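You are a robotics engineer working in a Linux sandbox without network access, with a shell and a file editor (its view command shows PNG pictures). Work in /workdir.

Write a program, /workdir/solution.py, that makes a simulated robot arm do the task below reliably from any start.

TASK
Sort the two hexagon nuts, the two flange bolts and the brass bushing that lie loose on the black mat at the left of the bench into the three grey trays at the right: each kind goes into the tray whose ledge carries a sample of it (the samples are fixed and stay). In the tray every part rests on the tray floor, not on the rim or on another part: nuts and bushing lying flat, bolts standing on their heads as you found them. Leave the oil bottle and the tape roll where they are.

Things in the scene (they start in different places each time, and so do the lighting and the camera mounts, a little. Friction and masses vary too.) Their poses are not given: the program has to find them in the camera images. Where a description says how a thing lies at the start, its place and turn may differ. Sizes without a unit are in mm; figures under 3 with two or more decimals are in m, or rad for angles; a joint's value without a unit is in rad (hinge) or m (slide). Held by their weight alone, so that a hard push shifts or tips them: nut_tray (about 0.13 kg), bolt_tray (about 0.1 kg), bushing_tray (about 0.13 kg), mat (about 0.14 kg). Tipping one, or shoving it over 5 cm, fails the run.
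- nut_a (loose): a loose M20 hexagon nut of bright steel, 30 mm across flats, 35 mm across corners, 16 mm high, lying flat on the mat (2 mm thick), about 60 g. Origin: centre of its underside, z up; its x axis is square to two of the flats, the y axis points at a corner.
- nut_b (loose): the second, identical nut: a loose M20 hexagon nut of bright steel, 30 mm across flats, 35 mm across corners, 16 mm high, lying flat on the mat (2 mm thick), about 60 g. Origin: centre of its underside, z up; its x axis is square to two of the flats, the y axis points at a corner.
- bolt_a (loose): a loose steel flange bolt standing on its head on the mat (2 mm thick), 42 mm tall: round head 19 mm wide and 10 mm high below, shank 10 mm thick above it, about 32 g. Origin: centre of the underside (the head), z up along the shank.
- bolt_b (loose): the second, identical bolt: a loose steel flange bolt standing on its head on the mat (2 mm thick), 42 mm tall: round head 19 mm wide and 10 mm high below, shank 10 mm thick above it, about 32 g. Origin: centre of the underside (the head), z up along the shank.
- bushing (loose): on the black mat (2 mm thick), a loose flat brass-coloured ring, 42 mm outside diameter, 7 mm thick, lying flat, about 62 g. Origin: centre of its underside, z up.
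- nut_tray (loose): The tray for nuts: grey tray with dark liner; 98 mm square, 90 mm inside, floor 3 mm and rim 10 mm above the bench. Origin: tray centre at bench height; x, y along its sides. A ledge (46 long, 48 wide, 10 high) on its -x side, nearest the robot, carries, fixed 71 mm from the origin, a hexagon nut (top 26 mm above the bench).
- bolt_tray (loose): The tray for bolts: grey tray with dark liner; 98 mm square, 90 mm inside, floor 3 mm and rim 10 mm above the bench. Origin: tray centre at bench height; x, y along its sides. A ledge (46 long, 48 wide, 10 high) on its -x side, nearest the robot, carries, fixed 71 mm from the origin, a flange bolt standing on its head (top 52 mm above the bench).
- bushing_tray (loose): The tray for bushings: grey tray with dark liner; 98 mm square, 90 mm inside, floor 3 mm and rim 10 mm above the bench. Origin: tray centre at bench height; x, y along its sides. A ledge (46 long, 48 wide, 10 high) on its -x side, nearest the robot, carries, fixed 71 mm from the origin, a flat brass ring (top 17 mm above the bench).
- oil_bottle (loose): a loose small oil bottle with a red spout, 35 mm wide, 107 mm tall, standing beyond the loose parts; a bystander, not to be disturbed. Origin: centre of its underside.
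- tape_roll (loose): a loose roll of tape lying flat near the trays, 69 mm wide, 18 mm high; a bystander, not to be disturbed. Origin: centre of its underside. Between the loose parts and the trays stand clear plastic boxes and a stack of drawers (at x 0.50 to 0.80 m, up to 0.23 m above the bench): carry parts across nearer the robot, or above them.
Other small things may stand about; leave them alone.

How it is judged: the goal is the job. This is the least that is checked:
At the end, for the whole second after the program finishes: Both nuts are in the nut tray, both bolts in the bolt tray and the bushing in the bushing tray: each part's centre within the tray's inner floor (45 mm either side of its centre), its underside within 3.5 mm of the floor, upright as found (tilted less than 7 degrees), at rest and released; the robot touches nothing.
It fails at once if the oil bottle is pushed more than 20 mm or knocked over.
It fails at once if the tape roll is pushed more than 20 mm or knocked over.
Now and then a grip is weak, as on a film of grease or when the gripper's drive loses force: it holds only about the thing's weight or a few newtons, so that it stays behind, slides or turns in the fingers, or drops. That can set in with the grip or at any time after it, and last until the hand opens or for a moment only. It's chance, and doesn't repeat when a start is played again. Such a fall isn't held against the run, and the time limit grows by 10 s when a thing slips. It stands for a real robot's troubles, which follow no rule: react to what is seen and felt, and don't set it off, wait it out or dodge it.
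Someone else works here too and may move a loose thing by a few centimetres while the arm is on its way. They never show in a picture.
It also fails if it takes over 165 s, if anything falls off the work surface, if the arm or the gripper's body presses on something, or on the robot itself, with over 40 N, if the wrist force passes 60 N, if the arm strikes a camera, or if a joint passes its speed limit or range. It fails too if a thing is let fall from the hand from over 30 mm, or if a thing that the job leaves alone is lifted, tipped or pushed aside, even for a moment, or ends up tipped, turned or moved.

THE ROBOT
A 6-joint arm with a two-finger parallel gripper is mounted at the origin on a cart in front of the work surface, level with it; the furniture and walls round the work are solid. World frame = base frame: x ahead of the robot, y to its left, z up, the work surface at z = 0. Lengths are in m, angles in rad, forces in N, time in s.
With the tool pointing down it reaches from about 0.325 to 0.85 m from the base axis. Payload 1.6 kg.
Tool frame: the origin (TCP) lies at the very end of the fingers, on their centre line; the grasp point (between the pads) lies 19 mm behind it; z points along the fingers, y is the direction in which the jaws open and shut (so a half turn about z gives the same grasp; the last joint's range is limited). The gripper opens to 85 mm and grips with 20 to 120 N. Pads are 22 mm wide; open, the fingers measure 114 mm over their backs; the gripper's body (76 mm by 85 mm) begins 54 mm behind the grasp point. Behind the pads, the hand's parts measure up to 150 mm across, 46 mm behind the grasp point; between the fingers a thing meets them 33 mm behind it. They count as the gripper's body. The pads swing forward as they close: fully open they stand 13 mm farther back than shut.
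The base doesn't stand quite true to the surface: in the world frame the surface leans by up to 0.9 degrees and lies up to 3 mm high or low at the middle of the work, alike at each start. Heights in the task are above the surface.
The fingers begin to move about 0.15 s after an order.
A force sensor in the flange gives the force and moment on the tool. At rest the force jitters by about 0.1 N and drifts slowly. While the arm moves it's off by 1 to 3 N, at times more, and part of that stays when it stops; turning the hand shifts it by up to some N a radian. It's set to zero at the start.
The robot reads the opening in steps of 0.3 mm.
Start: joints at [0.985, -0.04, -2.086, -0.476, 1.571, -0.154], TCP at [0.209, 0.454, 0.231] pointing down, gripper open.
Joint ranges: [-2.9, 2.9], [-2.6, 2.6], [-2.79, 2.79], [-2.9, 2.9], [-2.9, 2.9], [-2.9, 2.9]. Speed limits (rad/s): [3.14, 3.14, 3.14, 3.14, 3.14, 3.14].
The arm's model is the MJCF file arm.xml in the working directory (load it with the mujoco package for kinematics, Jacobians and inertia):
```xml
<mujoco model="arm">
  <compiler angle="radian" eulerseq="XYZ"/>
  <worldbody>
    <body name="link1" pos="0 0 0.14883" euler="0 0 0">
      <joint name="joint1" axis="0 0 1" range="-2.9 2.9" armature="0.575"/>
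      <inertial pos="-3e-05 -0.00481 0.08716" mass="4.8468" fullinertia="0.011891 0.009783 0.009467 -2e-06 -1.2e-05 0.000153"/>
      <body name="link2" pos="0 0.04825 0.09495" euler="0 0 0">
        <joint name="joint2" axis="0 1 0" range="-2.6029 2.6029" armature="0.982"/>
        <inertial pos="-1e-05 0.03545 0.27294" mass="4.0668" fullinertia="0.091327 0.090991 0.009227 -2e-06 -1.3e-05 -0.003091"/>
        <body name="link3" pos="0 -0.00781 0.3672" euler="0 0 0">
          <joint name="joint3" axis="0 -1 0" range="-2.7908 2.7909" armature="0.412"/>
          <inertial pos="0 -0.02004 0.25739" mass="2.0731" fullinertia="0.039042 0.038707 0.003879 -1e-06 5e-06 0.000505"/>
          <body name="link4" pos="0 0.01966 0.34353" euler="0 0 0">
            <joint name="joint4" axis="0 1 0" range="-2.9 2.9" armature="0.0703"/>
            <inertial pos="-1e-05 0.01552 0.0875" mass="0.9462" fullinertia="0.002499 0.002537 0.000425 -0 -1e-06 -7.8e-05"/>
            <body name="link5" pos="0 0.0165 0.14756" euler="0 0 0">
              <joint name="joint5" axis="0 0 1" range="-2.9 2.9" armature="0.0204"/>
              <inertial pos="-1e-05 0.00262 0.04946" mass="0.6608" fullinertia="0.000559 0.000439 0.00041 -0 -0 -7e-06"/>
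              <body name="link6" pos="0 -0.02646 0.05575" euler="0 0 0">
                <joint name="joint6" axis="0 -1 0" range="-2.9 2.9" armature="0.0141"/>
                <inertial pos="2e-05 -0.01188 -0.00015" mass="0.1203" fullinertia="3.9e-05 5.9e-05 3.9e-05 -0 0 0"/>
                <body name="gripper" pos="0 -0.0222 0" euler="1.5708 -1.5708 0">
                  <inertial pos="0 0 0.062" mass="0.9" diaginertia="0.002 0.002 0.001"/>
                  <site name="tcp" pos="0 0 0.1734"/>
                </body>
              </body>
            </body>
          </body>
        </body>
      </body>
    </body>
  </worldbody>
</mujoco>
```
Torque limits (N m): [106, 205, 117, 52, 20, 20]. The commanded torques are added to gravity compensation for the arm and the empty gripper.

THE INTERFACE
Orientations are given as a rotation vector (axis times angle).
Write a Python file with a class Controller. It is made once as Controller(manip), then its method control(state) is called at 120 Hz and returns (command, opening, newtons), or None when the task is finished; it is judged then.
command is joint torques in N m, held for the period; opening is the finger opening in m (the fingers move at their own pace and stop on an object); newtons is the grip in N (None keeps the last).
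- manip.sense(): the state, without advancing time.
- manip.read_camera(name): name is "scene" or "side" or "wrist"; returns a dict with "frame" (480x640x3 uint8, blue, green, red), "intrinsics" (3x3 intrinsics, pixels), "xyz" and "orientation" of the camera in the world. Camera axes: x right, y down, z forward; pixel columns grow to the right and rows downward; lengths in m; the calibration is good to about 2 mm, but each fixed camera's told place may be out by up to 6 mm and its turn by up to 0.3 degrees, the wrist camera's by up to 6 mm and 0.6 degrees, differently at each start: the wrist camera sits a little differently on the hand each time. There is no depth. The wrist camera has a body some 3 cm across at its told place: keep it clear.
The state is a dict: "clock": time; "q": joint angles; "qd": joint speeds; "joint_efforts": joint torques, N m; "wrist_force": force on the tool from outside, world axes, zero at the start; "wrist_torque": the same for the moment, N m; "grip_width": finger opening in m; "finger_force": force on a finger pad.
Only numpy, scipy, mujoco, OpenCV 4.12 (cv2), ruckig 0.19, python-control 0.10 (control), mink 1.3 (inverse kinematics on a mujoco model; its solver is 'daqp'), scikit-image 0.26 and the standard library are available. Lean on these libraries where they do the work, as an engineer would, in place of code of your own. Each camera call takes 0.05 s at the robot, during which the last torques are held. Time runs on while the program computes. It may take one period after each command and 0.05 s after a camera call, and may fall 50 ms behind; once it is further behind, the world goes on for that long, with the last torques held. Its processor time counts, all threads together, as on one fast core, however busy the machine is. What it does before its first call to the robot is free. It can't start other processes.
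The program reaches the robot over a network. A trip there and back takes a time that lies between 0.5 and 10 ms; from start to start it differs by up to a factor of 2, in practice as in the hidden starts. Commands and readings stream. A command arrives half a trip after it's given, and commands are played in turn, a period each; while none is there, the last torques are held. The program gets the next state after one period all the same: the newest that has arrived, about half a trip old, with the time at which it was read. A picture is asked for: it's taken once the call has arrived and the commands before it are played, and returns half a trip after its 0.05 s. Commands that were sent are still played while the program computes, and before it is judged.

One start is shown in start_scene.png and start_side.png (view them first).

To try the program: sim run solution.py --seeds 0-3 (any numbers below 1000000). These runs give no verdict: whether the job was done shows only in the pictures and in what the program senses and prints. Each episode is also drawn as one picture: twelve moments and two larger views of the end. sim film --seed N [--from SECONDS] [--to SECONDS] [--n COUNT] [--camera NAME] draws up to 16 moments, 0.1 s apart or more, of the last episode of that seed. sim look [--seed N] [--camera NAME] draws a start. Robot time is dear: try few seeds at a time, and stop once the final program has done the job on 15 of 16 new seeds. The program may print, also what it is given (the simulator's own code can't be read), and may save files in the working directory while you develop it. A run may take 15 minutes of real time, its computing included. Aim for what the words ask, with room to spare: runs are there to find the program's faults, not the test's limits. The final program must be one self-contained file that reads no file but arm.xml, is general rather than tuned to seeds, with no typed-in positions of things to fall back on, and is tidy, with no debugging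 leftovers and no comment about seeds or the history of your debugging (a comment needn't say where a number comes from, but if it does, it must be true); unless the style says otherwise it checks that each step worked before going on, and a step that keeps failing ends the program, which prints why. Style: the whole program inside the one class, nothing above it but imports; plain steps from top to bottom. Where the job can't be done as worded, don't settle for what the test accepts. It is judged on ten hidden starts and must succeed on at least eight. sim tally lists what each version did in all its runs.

View /workdir/start_scene.png

View /workdir/start_side.png

```bash
cd /workdir; ls -la; cat arm.xml | head -50; sim --help; sim run --help; sim look --help; sim film --help; nproc
```

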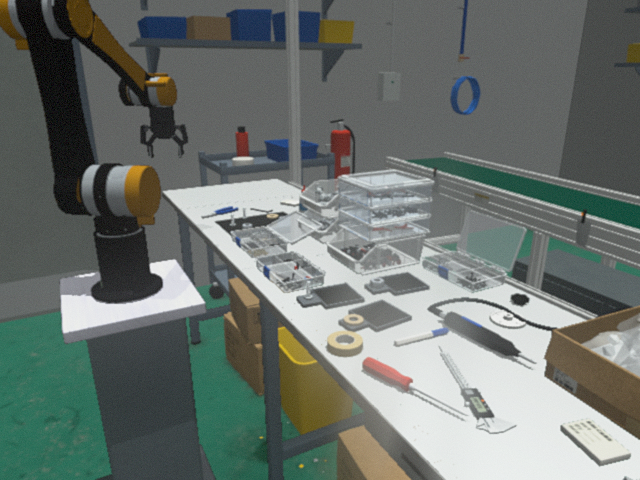

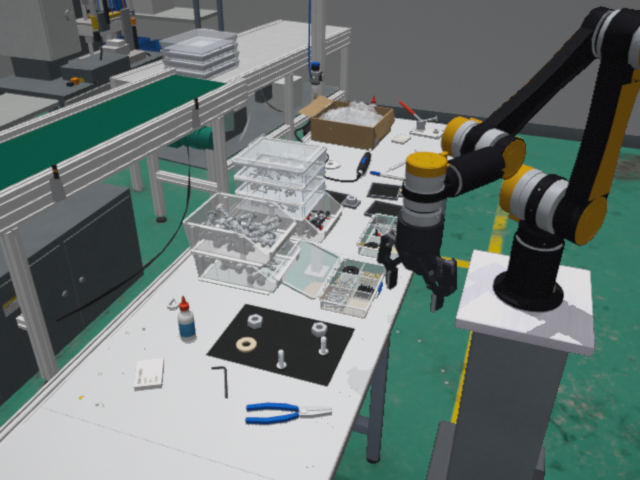

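```text
total 936
drwxr-xr-x  3 agent agent   4096 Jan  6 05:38 .
drwxr-xr-x 23 root  root    4096 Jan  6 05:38 ..
-rw-r--r--  1 agent agent   2099 Jan  1  1970 arm.xml
drwxr-xr-x  2 agent agent   4096 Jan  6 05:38 pics
-rw-r--r--  1 agent agent 536256 Jan  1  1970 start_scene.png
-rw-r--r--  1 agent agent 404286 Jan  1  1970 start_side.png
<mujoco model="arm">
  <compiler angle="radian" eulerseq="XYZ"/>
  <worldbody>
    <body name="link1" pos="0 0 0.14883" euler="0 0 0">
      <joint name="joint1" axis="0 0 1" range="-2.9 2.9" armature="0.575"/>
      <inertial pos="-3e-05 -0.00481 0.08716" mass="4.8468" fullinertia="0.011891 0.009783 0.009467 -2e-06 -1.2e-05 0.000153"/>
      <body name="link2" pos="0 0.04825 0.09495" euler="0 0 0">
        <joint name="joint2" axis="0 1 0" range="-2.6029 2.6029" armature="0.982"/>
        <inertial pos="-1e-05 0.03545 0.27294" mass="4.0668" fullinertia="0.091327 0.090991 0.009227 -2e-06 -1.3e-05 -0.003091"/>
        <body name="link3" pos="0 -0.00781 0.3672" euler="0 0 0">
          <joint name="joint3" axis="0 -1 0" range="-2.7908 2.7909" armature="0.412"/>
          <inertial pos="0 -0.02004 0.25739" mass="2.0731" fullinertia="0.039042 0.038707 0.003879 -1e-06 5e-06 0.000505"/>
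          <body name="link4" pos="0 0.01966 0.34353" euler="0 0 0">
            <joint name="joint4" axis="0 1 0" range="-2.9 2.9" armature="0.0703"/>
            <inertial pos="-1e-05 0.01552 0.0875" mass="0.9462" fullinertia="0.002499 0.002537 0.000425 -0 -1e-06 -7.8e-05"/>
            <body name="link5" pos="0 0.0165 0.14756" euler="0 0 0">
              <joint name="joint5" axis="0 0 1" range="-2.9 2.9" armature="0.0204"/>
              <inertial pos="-1e-05 0.00262 0.04946" mass="0.6608" fullinertia="0.000559 0.000439 0.00041 -0 -0 -7e-06"/>
              <body name="link6" pos="0 -0.02646 0.05575" euler="0 0 0">
                <joint name="joint6" axis="0 -1 0" range="-2.9 2.9" armature="0.0141"/>
                <inertial pos="2e-05 -0.01188 -0.00015" mass="0.1203" fullinertia="3.9e-05 5.9e-05 3.9e-05 -0 0 0"/>
                <body name="gripper" pos="0 -0.0222 0" euler="1.5708 -1.5708 0">
                  <inertial pos="0 0 0.062" mass="0.9" diaginertia="0.002 0.002 0.001"/>
                  <site name="tcp" pos="0 0 0.1734"/>
                </body>
              </body>
            </body>
          </body>
        </body>
      </body>
    </body>
  </worldbody>
</mujoco>usage: sim [-h] {run,look,film,tally} ...

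positional arguments:
  {run,look,film,tally}

options:
  -h, --help            show this help message and exit
usage: sim run [-h] [--seeds SEEDS] [--film] program

positional arguments:
  program

options:
  -h, --help     show this help message and exit
  --seeds SEEDS
  --film
usage: sim look [-h] [--seed SEED] [--camera CAMERA]

options:
  -h, --help       show this help message and exit
  --seed SEED
  --camera CAMERA
usage: sim film [-h] [--seed SEED] [--from START] [--to STOP] [--n N]
                [--camera CAMERA]

options:
  -h, --help       show this help message and exit
  --seed SEED
  --from START
  --to STOP
  --n N
  --camera CAMERA
4
```

```bash
cd /workdir; for s in 1 2 3; do sim look --seed $s; done; sim look --seed 1 --camera wrist; ls pics; sim tally
```

```text
picture: /workdir/pics/look_1.png
picture: /workdir/pics/look_2.png
picture: /workdir/pics/look_3.png
picture: /workdir/pics/look_4.png
look_1.png
look_2.png
look_3.png
look_4.png
no runs yet
```

View /workdir/pics/look_1.png

View /workdir/pics/look_2.png

View /workdir/pics/look_4.png

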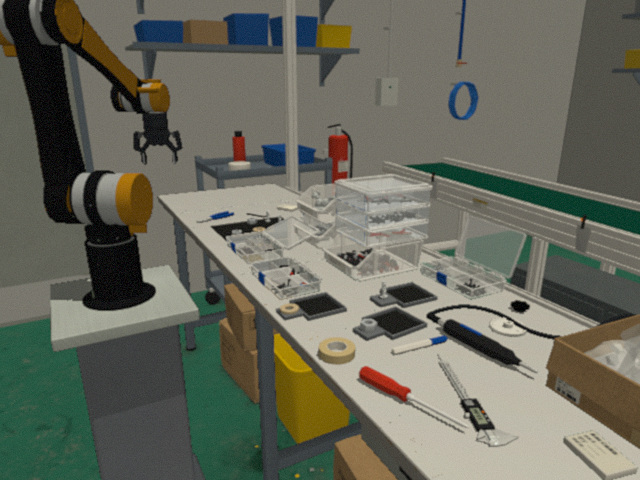

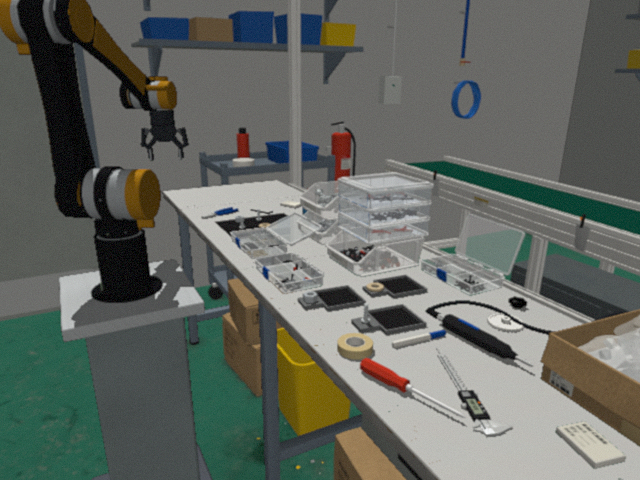

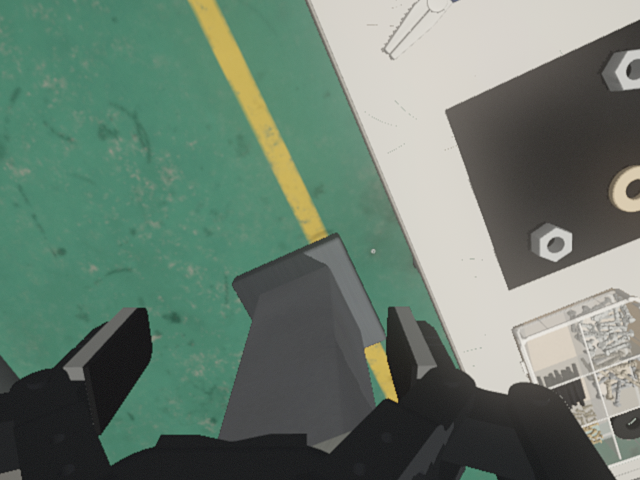

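```bash
cd /workdir; mkdir -p dev; cat > dev/p0.py <<'E'
import numpy as np, mujoco, cv2, pickle
from scipy.spatial.transform import Rotation as Rot
class Controller:
    def __init__(s, manip):
        s.manip=manip; s.n=0
    def control(s, st):
        np.set_printoptions(precision=4,suppress=True)
        m=mujoco.MjModel.from_xml_path('arm.xml'); d=mujoco.MjData(m)
        d.qpos[:]=st['q']; mujoco.mj_forward(m,d)
        R=d.site_xmat[0].reshape(3,3); p=d.site_xpos[0]
        print(st); print(p,R)
        o={}
        for n in ['scene','side','wrist']:
            c=s.manip.read_camera(n); o[n]=c
            Rc=Rot.from_rotvec(c['orientation']).as_matrix()
            print(n,c.keys(),c['intrinsics'],c['xyz'],Rc)
        print(R.T@(c['xyz']-p),R.T@Rc)
        pickle.dump(o,open('dev/p0.pkl','wb'))
        return None
E
sim run dev/p0.py --seeds 0
```

```text
seed 0: ran (1.47 s)
  peaks (forces smoothed over 0.04 s; joint_speed as a share of its limit): {'wrist_N': 0.29, 'joint_speed': 0.01}
  printed:
    {'clock': 0.0, 'q': array([ 0.9864, -0.038 , -2.0887, -0.4734,  1.572 , -0.1538]), 'qd': array([ 0.001 , -0.0006, -0.002 , -0.0008, -0.0017, -0.0001]), 'joint_efforts': array([ -0.1197, -15.1846,  16.5083,  -4.2919,  -0.0126,   0.009 ]), 'wrist_force': array([0., 0., 0.]), 'wrist_torque': array([-0.    , -0.0005,  0.0003]), 'finger_force': 0.0, 'grip_width': 0.085344}
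    [0.2077 0.4533 0.2287] [[ 0.4174  0.9087 -0.0045]
     [ 0.9087 -0.4175 -0.0047]
     [-0.0062 -0.0021 -1.    ]]
    scene dict_keys(['frame', 'intrinsics', 'xyz', 'orientation']) [[485.7523   0.     317.7143]
     [  0.     485.7523 248.652 ]
     [  0.       0.       1.    ]] [-0.0864 -1.1949  0.4825] [[ 0.8843 -0.1826  0.4297]
     [-0.4652 -0.2655  0.8444]
     [-0.0401 -0.9466 -0.3198]]
    side dict_keys(['frame', 'intrinsics', 'xyz', 'orientation']) [[601.0852   0.     325.7487]
     [  0.     601.0852 237.267 ]
     [  0.       0.       1.    ]] [0.091  1.2948 0.8652] [[-0.9549 -0.1447  0.2592]
     [-0.2968  0.4915 -0.8187]
     [-0.0089 -0.8588 -0.5123]]
    wrist dict_keys(['frame', 'intrinsics', 'xyz', 'orientation']) [[400.2571   0.     318.2002]
     [  0.     400.2571 229.958 ]
     [  0.       0.       1.    ]] [0.2521 0.5159 0.3718] [[ 0.9087 -0.3986 -0.1242]
     [-0.4176 -0.8685 -0.2673]
     [-0.0013  0.2947 -0.9556]]
    [ 0.0745  0.0139 -0.1435] [[-0.0001 -0.9574 -0.2888]
     [ 1.     -0.0003  0.0007]
     [-0.0008 -0.2888  0.9574]]
1 run
```

```bash
cd /workdir; cat > dev/top.py <<'E'
import numpy as np, cv2, pickle
from scipy.spatial.transform import Rotation as Rot
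o=pickle.load(open('dev/p0.pkl','rb'))
ims=[]
for n in ['scene','side']:
    c=o[n]; R=Rot.from_rotvec(c['orientation']).as_matrix()
    # px -> world: y=0.8-u/1000, x=1.0-v/1000
    A=np.array([[0,-.001,1.0],[-.001,0,.8],[0,0,0]])-np.outer(c['xyz'],[0,0,1])
    im=cv2.warpPerspective(c['frame'],c['intrinsics']@R.T@A,(1600,750),flags=cv2.WARP_INVERSE_MAP|cv2.INTER_LINEAR)
    for u in range(0,1600,100): cv2.line(im,(u,0),(u,750),(0,0,255)); cv2.putText(im,'%.1f'%(.8-u/1000),(u,15),0,.5,(0,0,255))
    for v in range(0,750,100): cv2.line(im,(0,v),(1600,v),(0,0,255)); cv2.putText(im,'%.1f'%(1-v/1000),(0,v),0,.5,(0,0,255))
    ims.append(im)
cv2.imwrite('dev/top.png',np.vstack(ims))
E
python3 dev/top.py
```

View /workdir/dev/top.png

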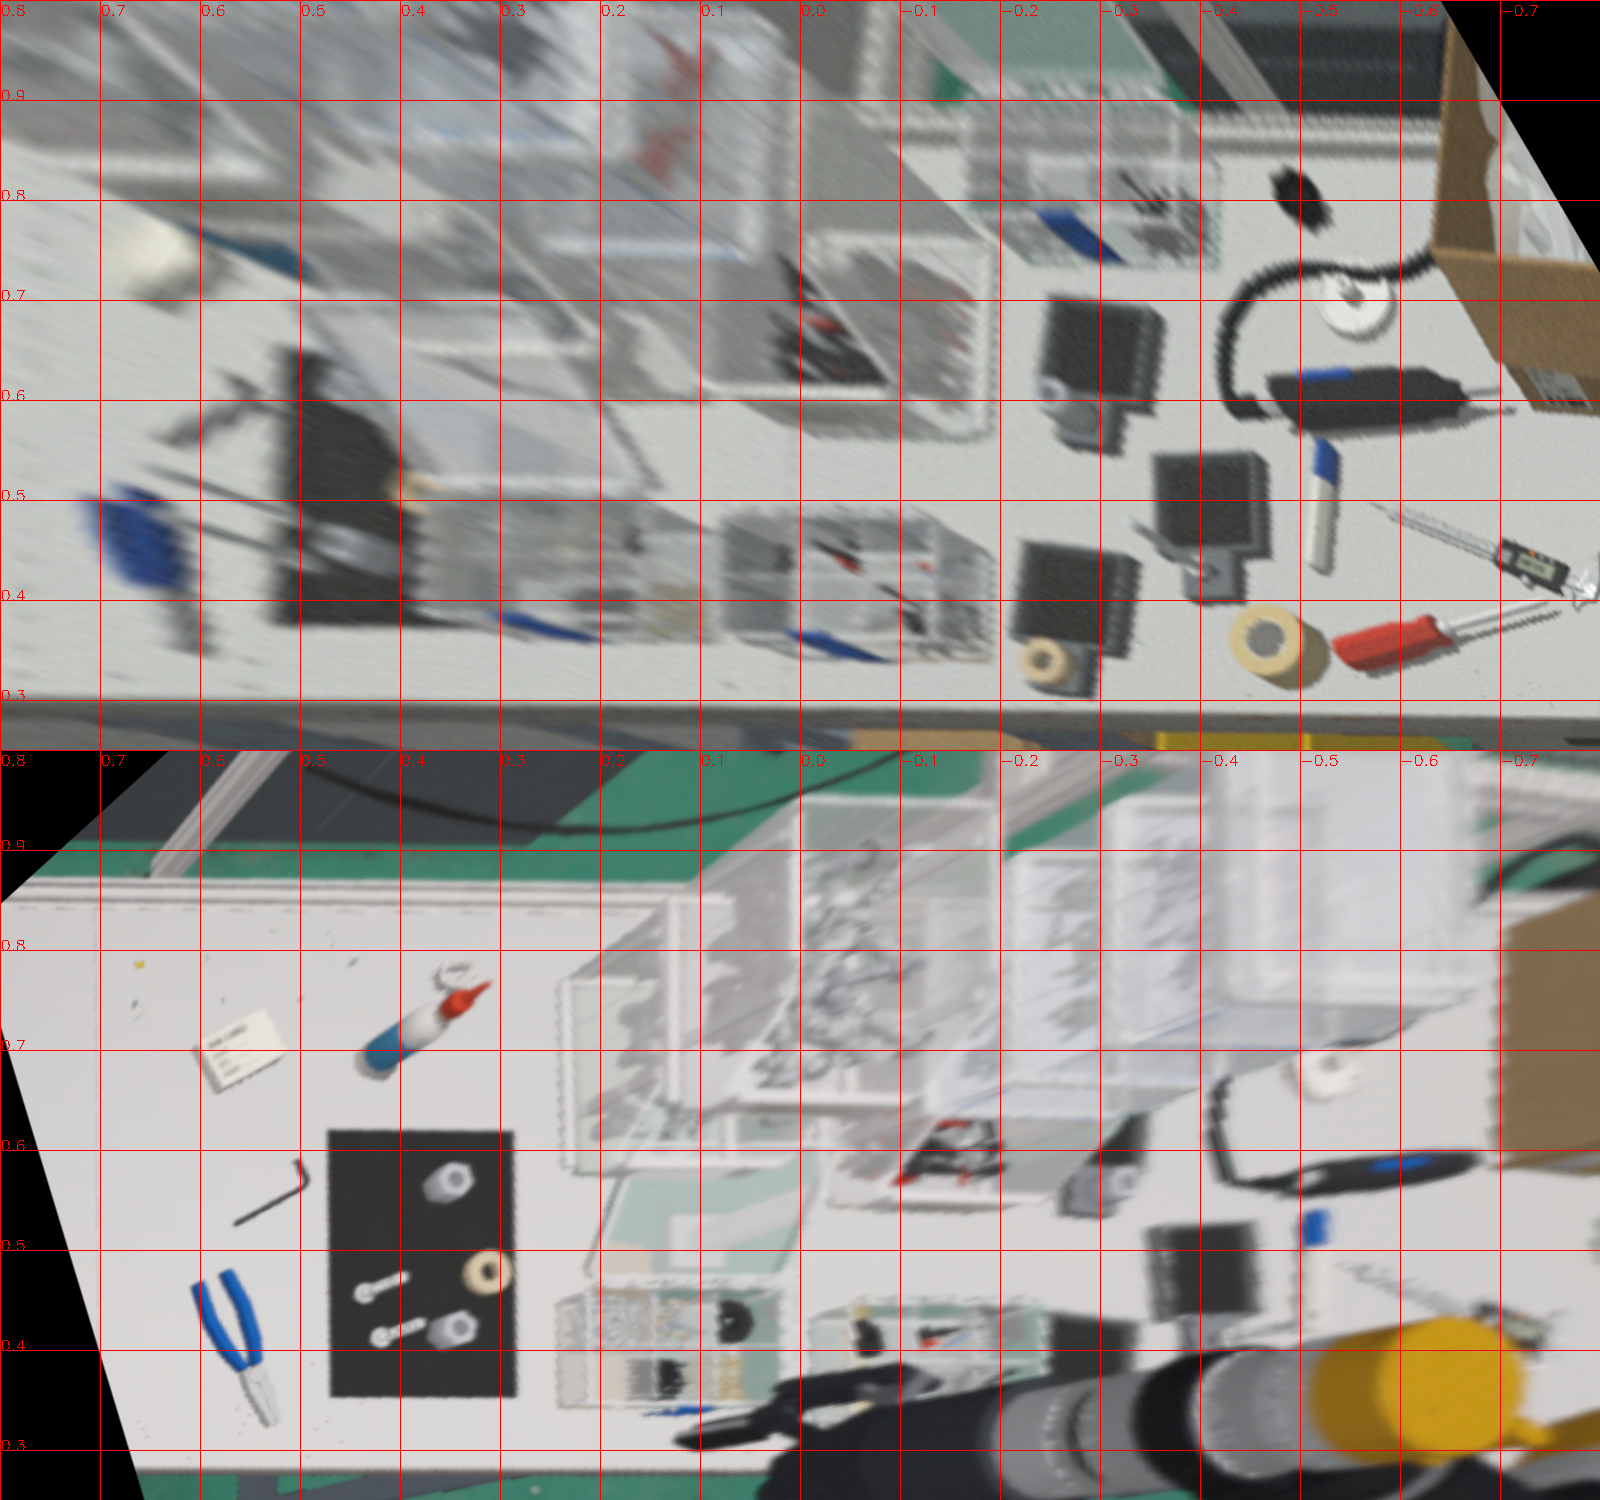

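```bash
cd /workdir; cat > dev/p1.py <<'E'
import numpy as np, mujoco, cv2, pickle, mink, ruckig, time
from scipy.spatial.transform import Rotation as Rot, Slerp
from scipy.interpolate import CubicSpline
class Controller:
    def __init__(s, manip):
        s.manip=manip
        s.m=mujoco.MjModel.from_xml_path('arm.xml'); s.d=mujoco.MjData(s.m)
        s.cfg=mink.Configuration(s.m); s.task=mink.FrameTask('tcp','site',1.0,0.3)
        s.g=s.job(); s.open=0.085; s.I=np.zeros(6); s.log=[]; s.pics=[]
    def control(s, st):
        s.st=st
        return next(s.g,None)
    def fk(s,q):
        s.d.qpos[:]=q; mujoco.mj_kinematics(s.m,s.d); return s.d.site_xpos[0].copy(), s.d.site_xmat[0].reshape(3,3).copy()
    def ik(s,p,R,q):
        s.cfg.update(q); s.task.set_target(mink.SE3.from_rotation_and_translation(mink.SO3.from_matrix(R),p))
        for _ in range(20):
            v=mink.solve_ik(s.cfg,[s.task],1.0,'daqp',1e-8); s.cfg.integrate_inplace(v,1.0)
            if abs(v).max()<1e-3: break
        return s.cfg.q.copy()
    def servo(s,q,qd=np.zeros(6),qdd=np.zeros(6)):
        s.q=q; d=s.d; d.qpos[:]=q; d.qvel[:]=qd; s.m.opt.gravity[:]=0; mujoco.mj_forward(s.m,d)
        M=np.zeros((6,6))
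        for i in range(6): mujoco.mj_mulM(s.m,d,M[i],np.eye(6)[i])
        e=q-s.st['q']-0.008*qd; ed=qd-s.st['qd']
        s.I+=M@e*400*5/120
        tau=M@(qdd+400*e+36*ed)+d.qfrc_bias+s.I
        s.log.append(np.r_[s.st['clock'],q,qd,qdd,s.st['q'],s.st['qd'],tau,M@qdd+d.qfrc_bias,s.st['wrist_force'],s.st['grip_width'],s.st['finger_force']])
        return tau,s.open,40
    def move(s,p,R):
        p0,R0=s.fk(s.q); u=np.linspace(0,1,9); Rs=Slerp([0,1],Rot.from_matrix([R0,R]))(u).as_matrix()
        Q=[s.q]
        for a,Ra in zip(u[1:],Rs[1:]): Q.append(s.ik(p0+a*(p-p0),Ra,Q[-1]))
        sp=CubicSpline(u,Q); L=max(abs(sp(u,1)).max()/1.6,np.linalg.norm(p-p0)/0.5,1e-3)
        i=ruckig.InputParameter(1); i.current_position=[0]; i.target_position=[1]; i.max_velocity=[1/L]; i.max_acceleration=[3/L]; i.max_jerk=[20/L]
        tr=ruckig.Trajectory(1); ruckig.Ruckig(1).calculate(i,tr)
        for t in np.arange(0,tr.duration+1/120,1/120):
            (a,),(b,),(c,)=tr.at_time(t)
            yield s.servo(sp(a),sp(a,1)*b,sp(a,2)*b*b+sp(a,1)*c)
    def wait(s,t):
        for _ in range(int(t*120)): yield s.servo(s.q)
    def down(s,yaw): return Rot.from_euler('xz',[np.pi,yaw]).as_matrix()
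    def snap(s,n='wrist'):
        c=s.manip.read_camera(n); c['q']=s.st['q']; c['qref']=s.q; c['tool']=s.fk(s.st['q']); s.pics.append(c)
    def job(s):
        s.q=s.st['q'].copy()
        s.snap('side'); s.snap('scene'); yield s.servo(s.q)
        for p,y,tilt in [((.47,.38,.2),1.57,0),((.49,.38,.2),0,0),((.49,.38,.17),3.0,0),((.49,.33,.16),0,.35),((.49,.45,.14),0,-.35),((.45,.38,.08),0,0),((.38,.3,.2),0,0),((.38,-.3,.2),-.6,0),((.5,-.33,.28),-.6,0),((.48,-.4,.08),-.6,0)]:
            t=time.process_time()
            yield from s.move(np.array(p),Rot.from_rotvec([tilt,0,0]).as_matrix()@s.down(y)); yield from s.wait(.4); s.snap(); yield from s.wait(.1)
        s.open=0; yield from s.wait(1.2); s.snap()
        pickle.dump((s.pics,np.array(s.log)),open('dev/p1_%d.pkl'%(abs(s.pics[0]['xyz'][0])*1e5),'wb'))
E
sim run dev/p1.py --seeds 0-1; ls dev
cat > dev/m.py <<'E'
import sys,pickle,cv2,numpy as np
def sheet(ims,n,path,sc=1):
    ims=[cv2.resize(i,None,fx=sc,fy=sc,interpolation=cv2.INTER_AREA) for i in ims]
    while len(ims)%n: ims.append(ims[0]*0)
    cv2.imwrite(path,np.vstack([np.hstack(ims[i:i+n]) for i in range(0,len(ims),n)]))
E
python3 -c "
import sys,glob;sys.path.insert(0,'dev')
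from m import *
for k,f in enumerate(sorted(glob.glob('dev/p1_*.pkl'))):
    P,L=pickle.load(open(f,'rb')); sheet([c['frame'] for c in P[2:8]+P[10:]],3,'dev/s%d.png'%k)
import matplotlib"
```

```text
seed 0: stopped at 9.20 s: the force at the wrist passed 60 N (9.2 s)
  peaks (forces smoothed over 0.04 s; joint_speed as a share of its limit): {'wrist_N': 62.23, 'joint_speed': 0.57}
seed 1: stopped at 8.91 s: the force at the wrist passed 60 N (8.91 s)
  peaks (forces smoothed over 0.04 s; joint_speed as a share of its limit): {'wrist_N': 65.29, 'joint_speed': 0.55}
seed 0 drawn, picture: /workdir/pics/film_3_0.png
seed 1 drawn, picture: /workdir/pics/film_3_1.png
2 run
p0.pkl
p0.py
p1.py
top.png
top.py
```

View /workdir/pics/film_3_0.png

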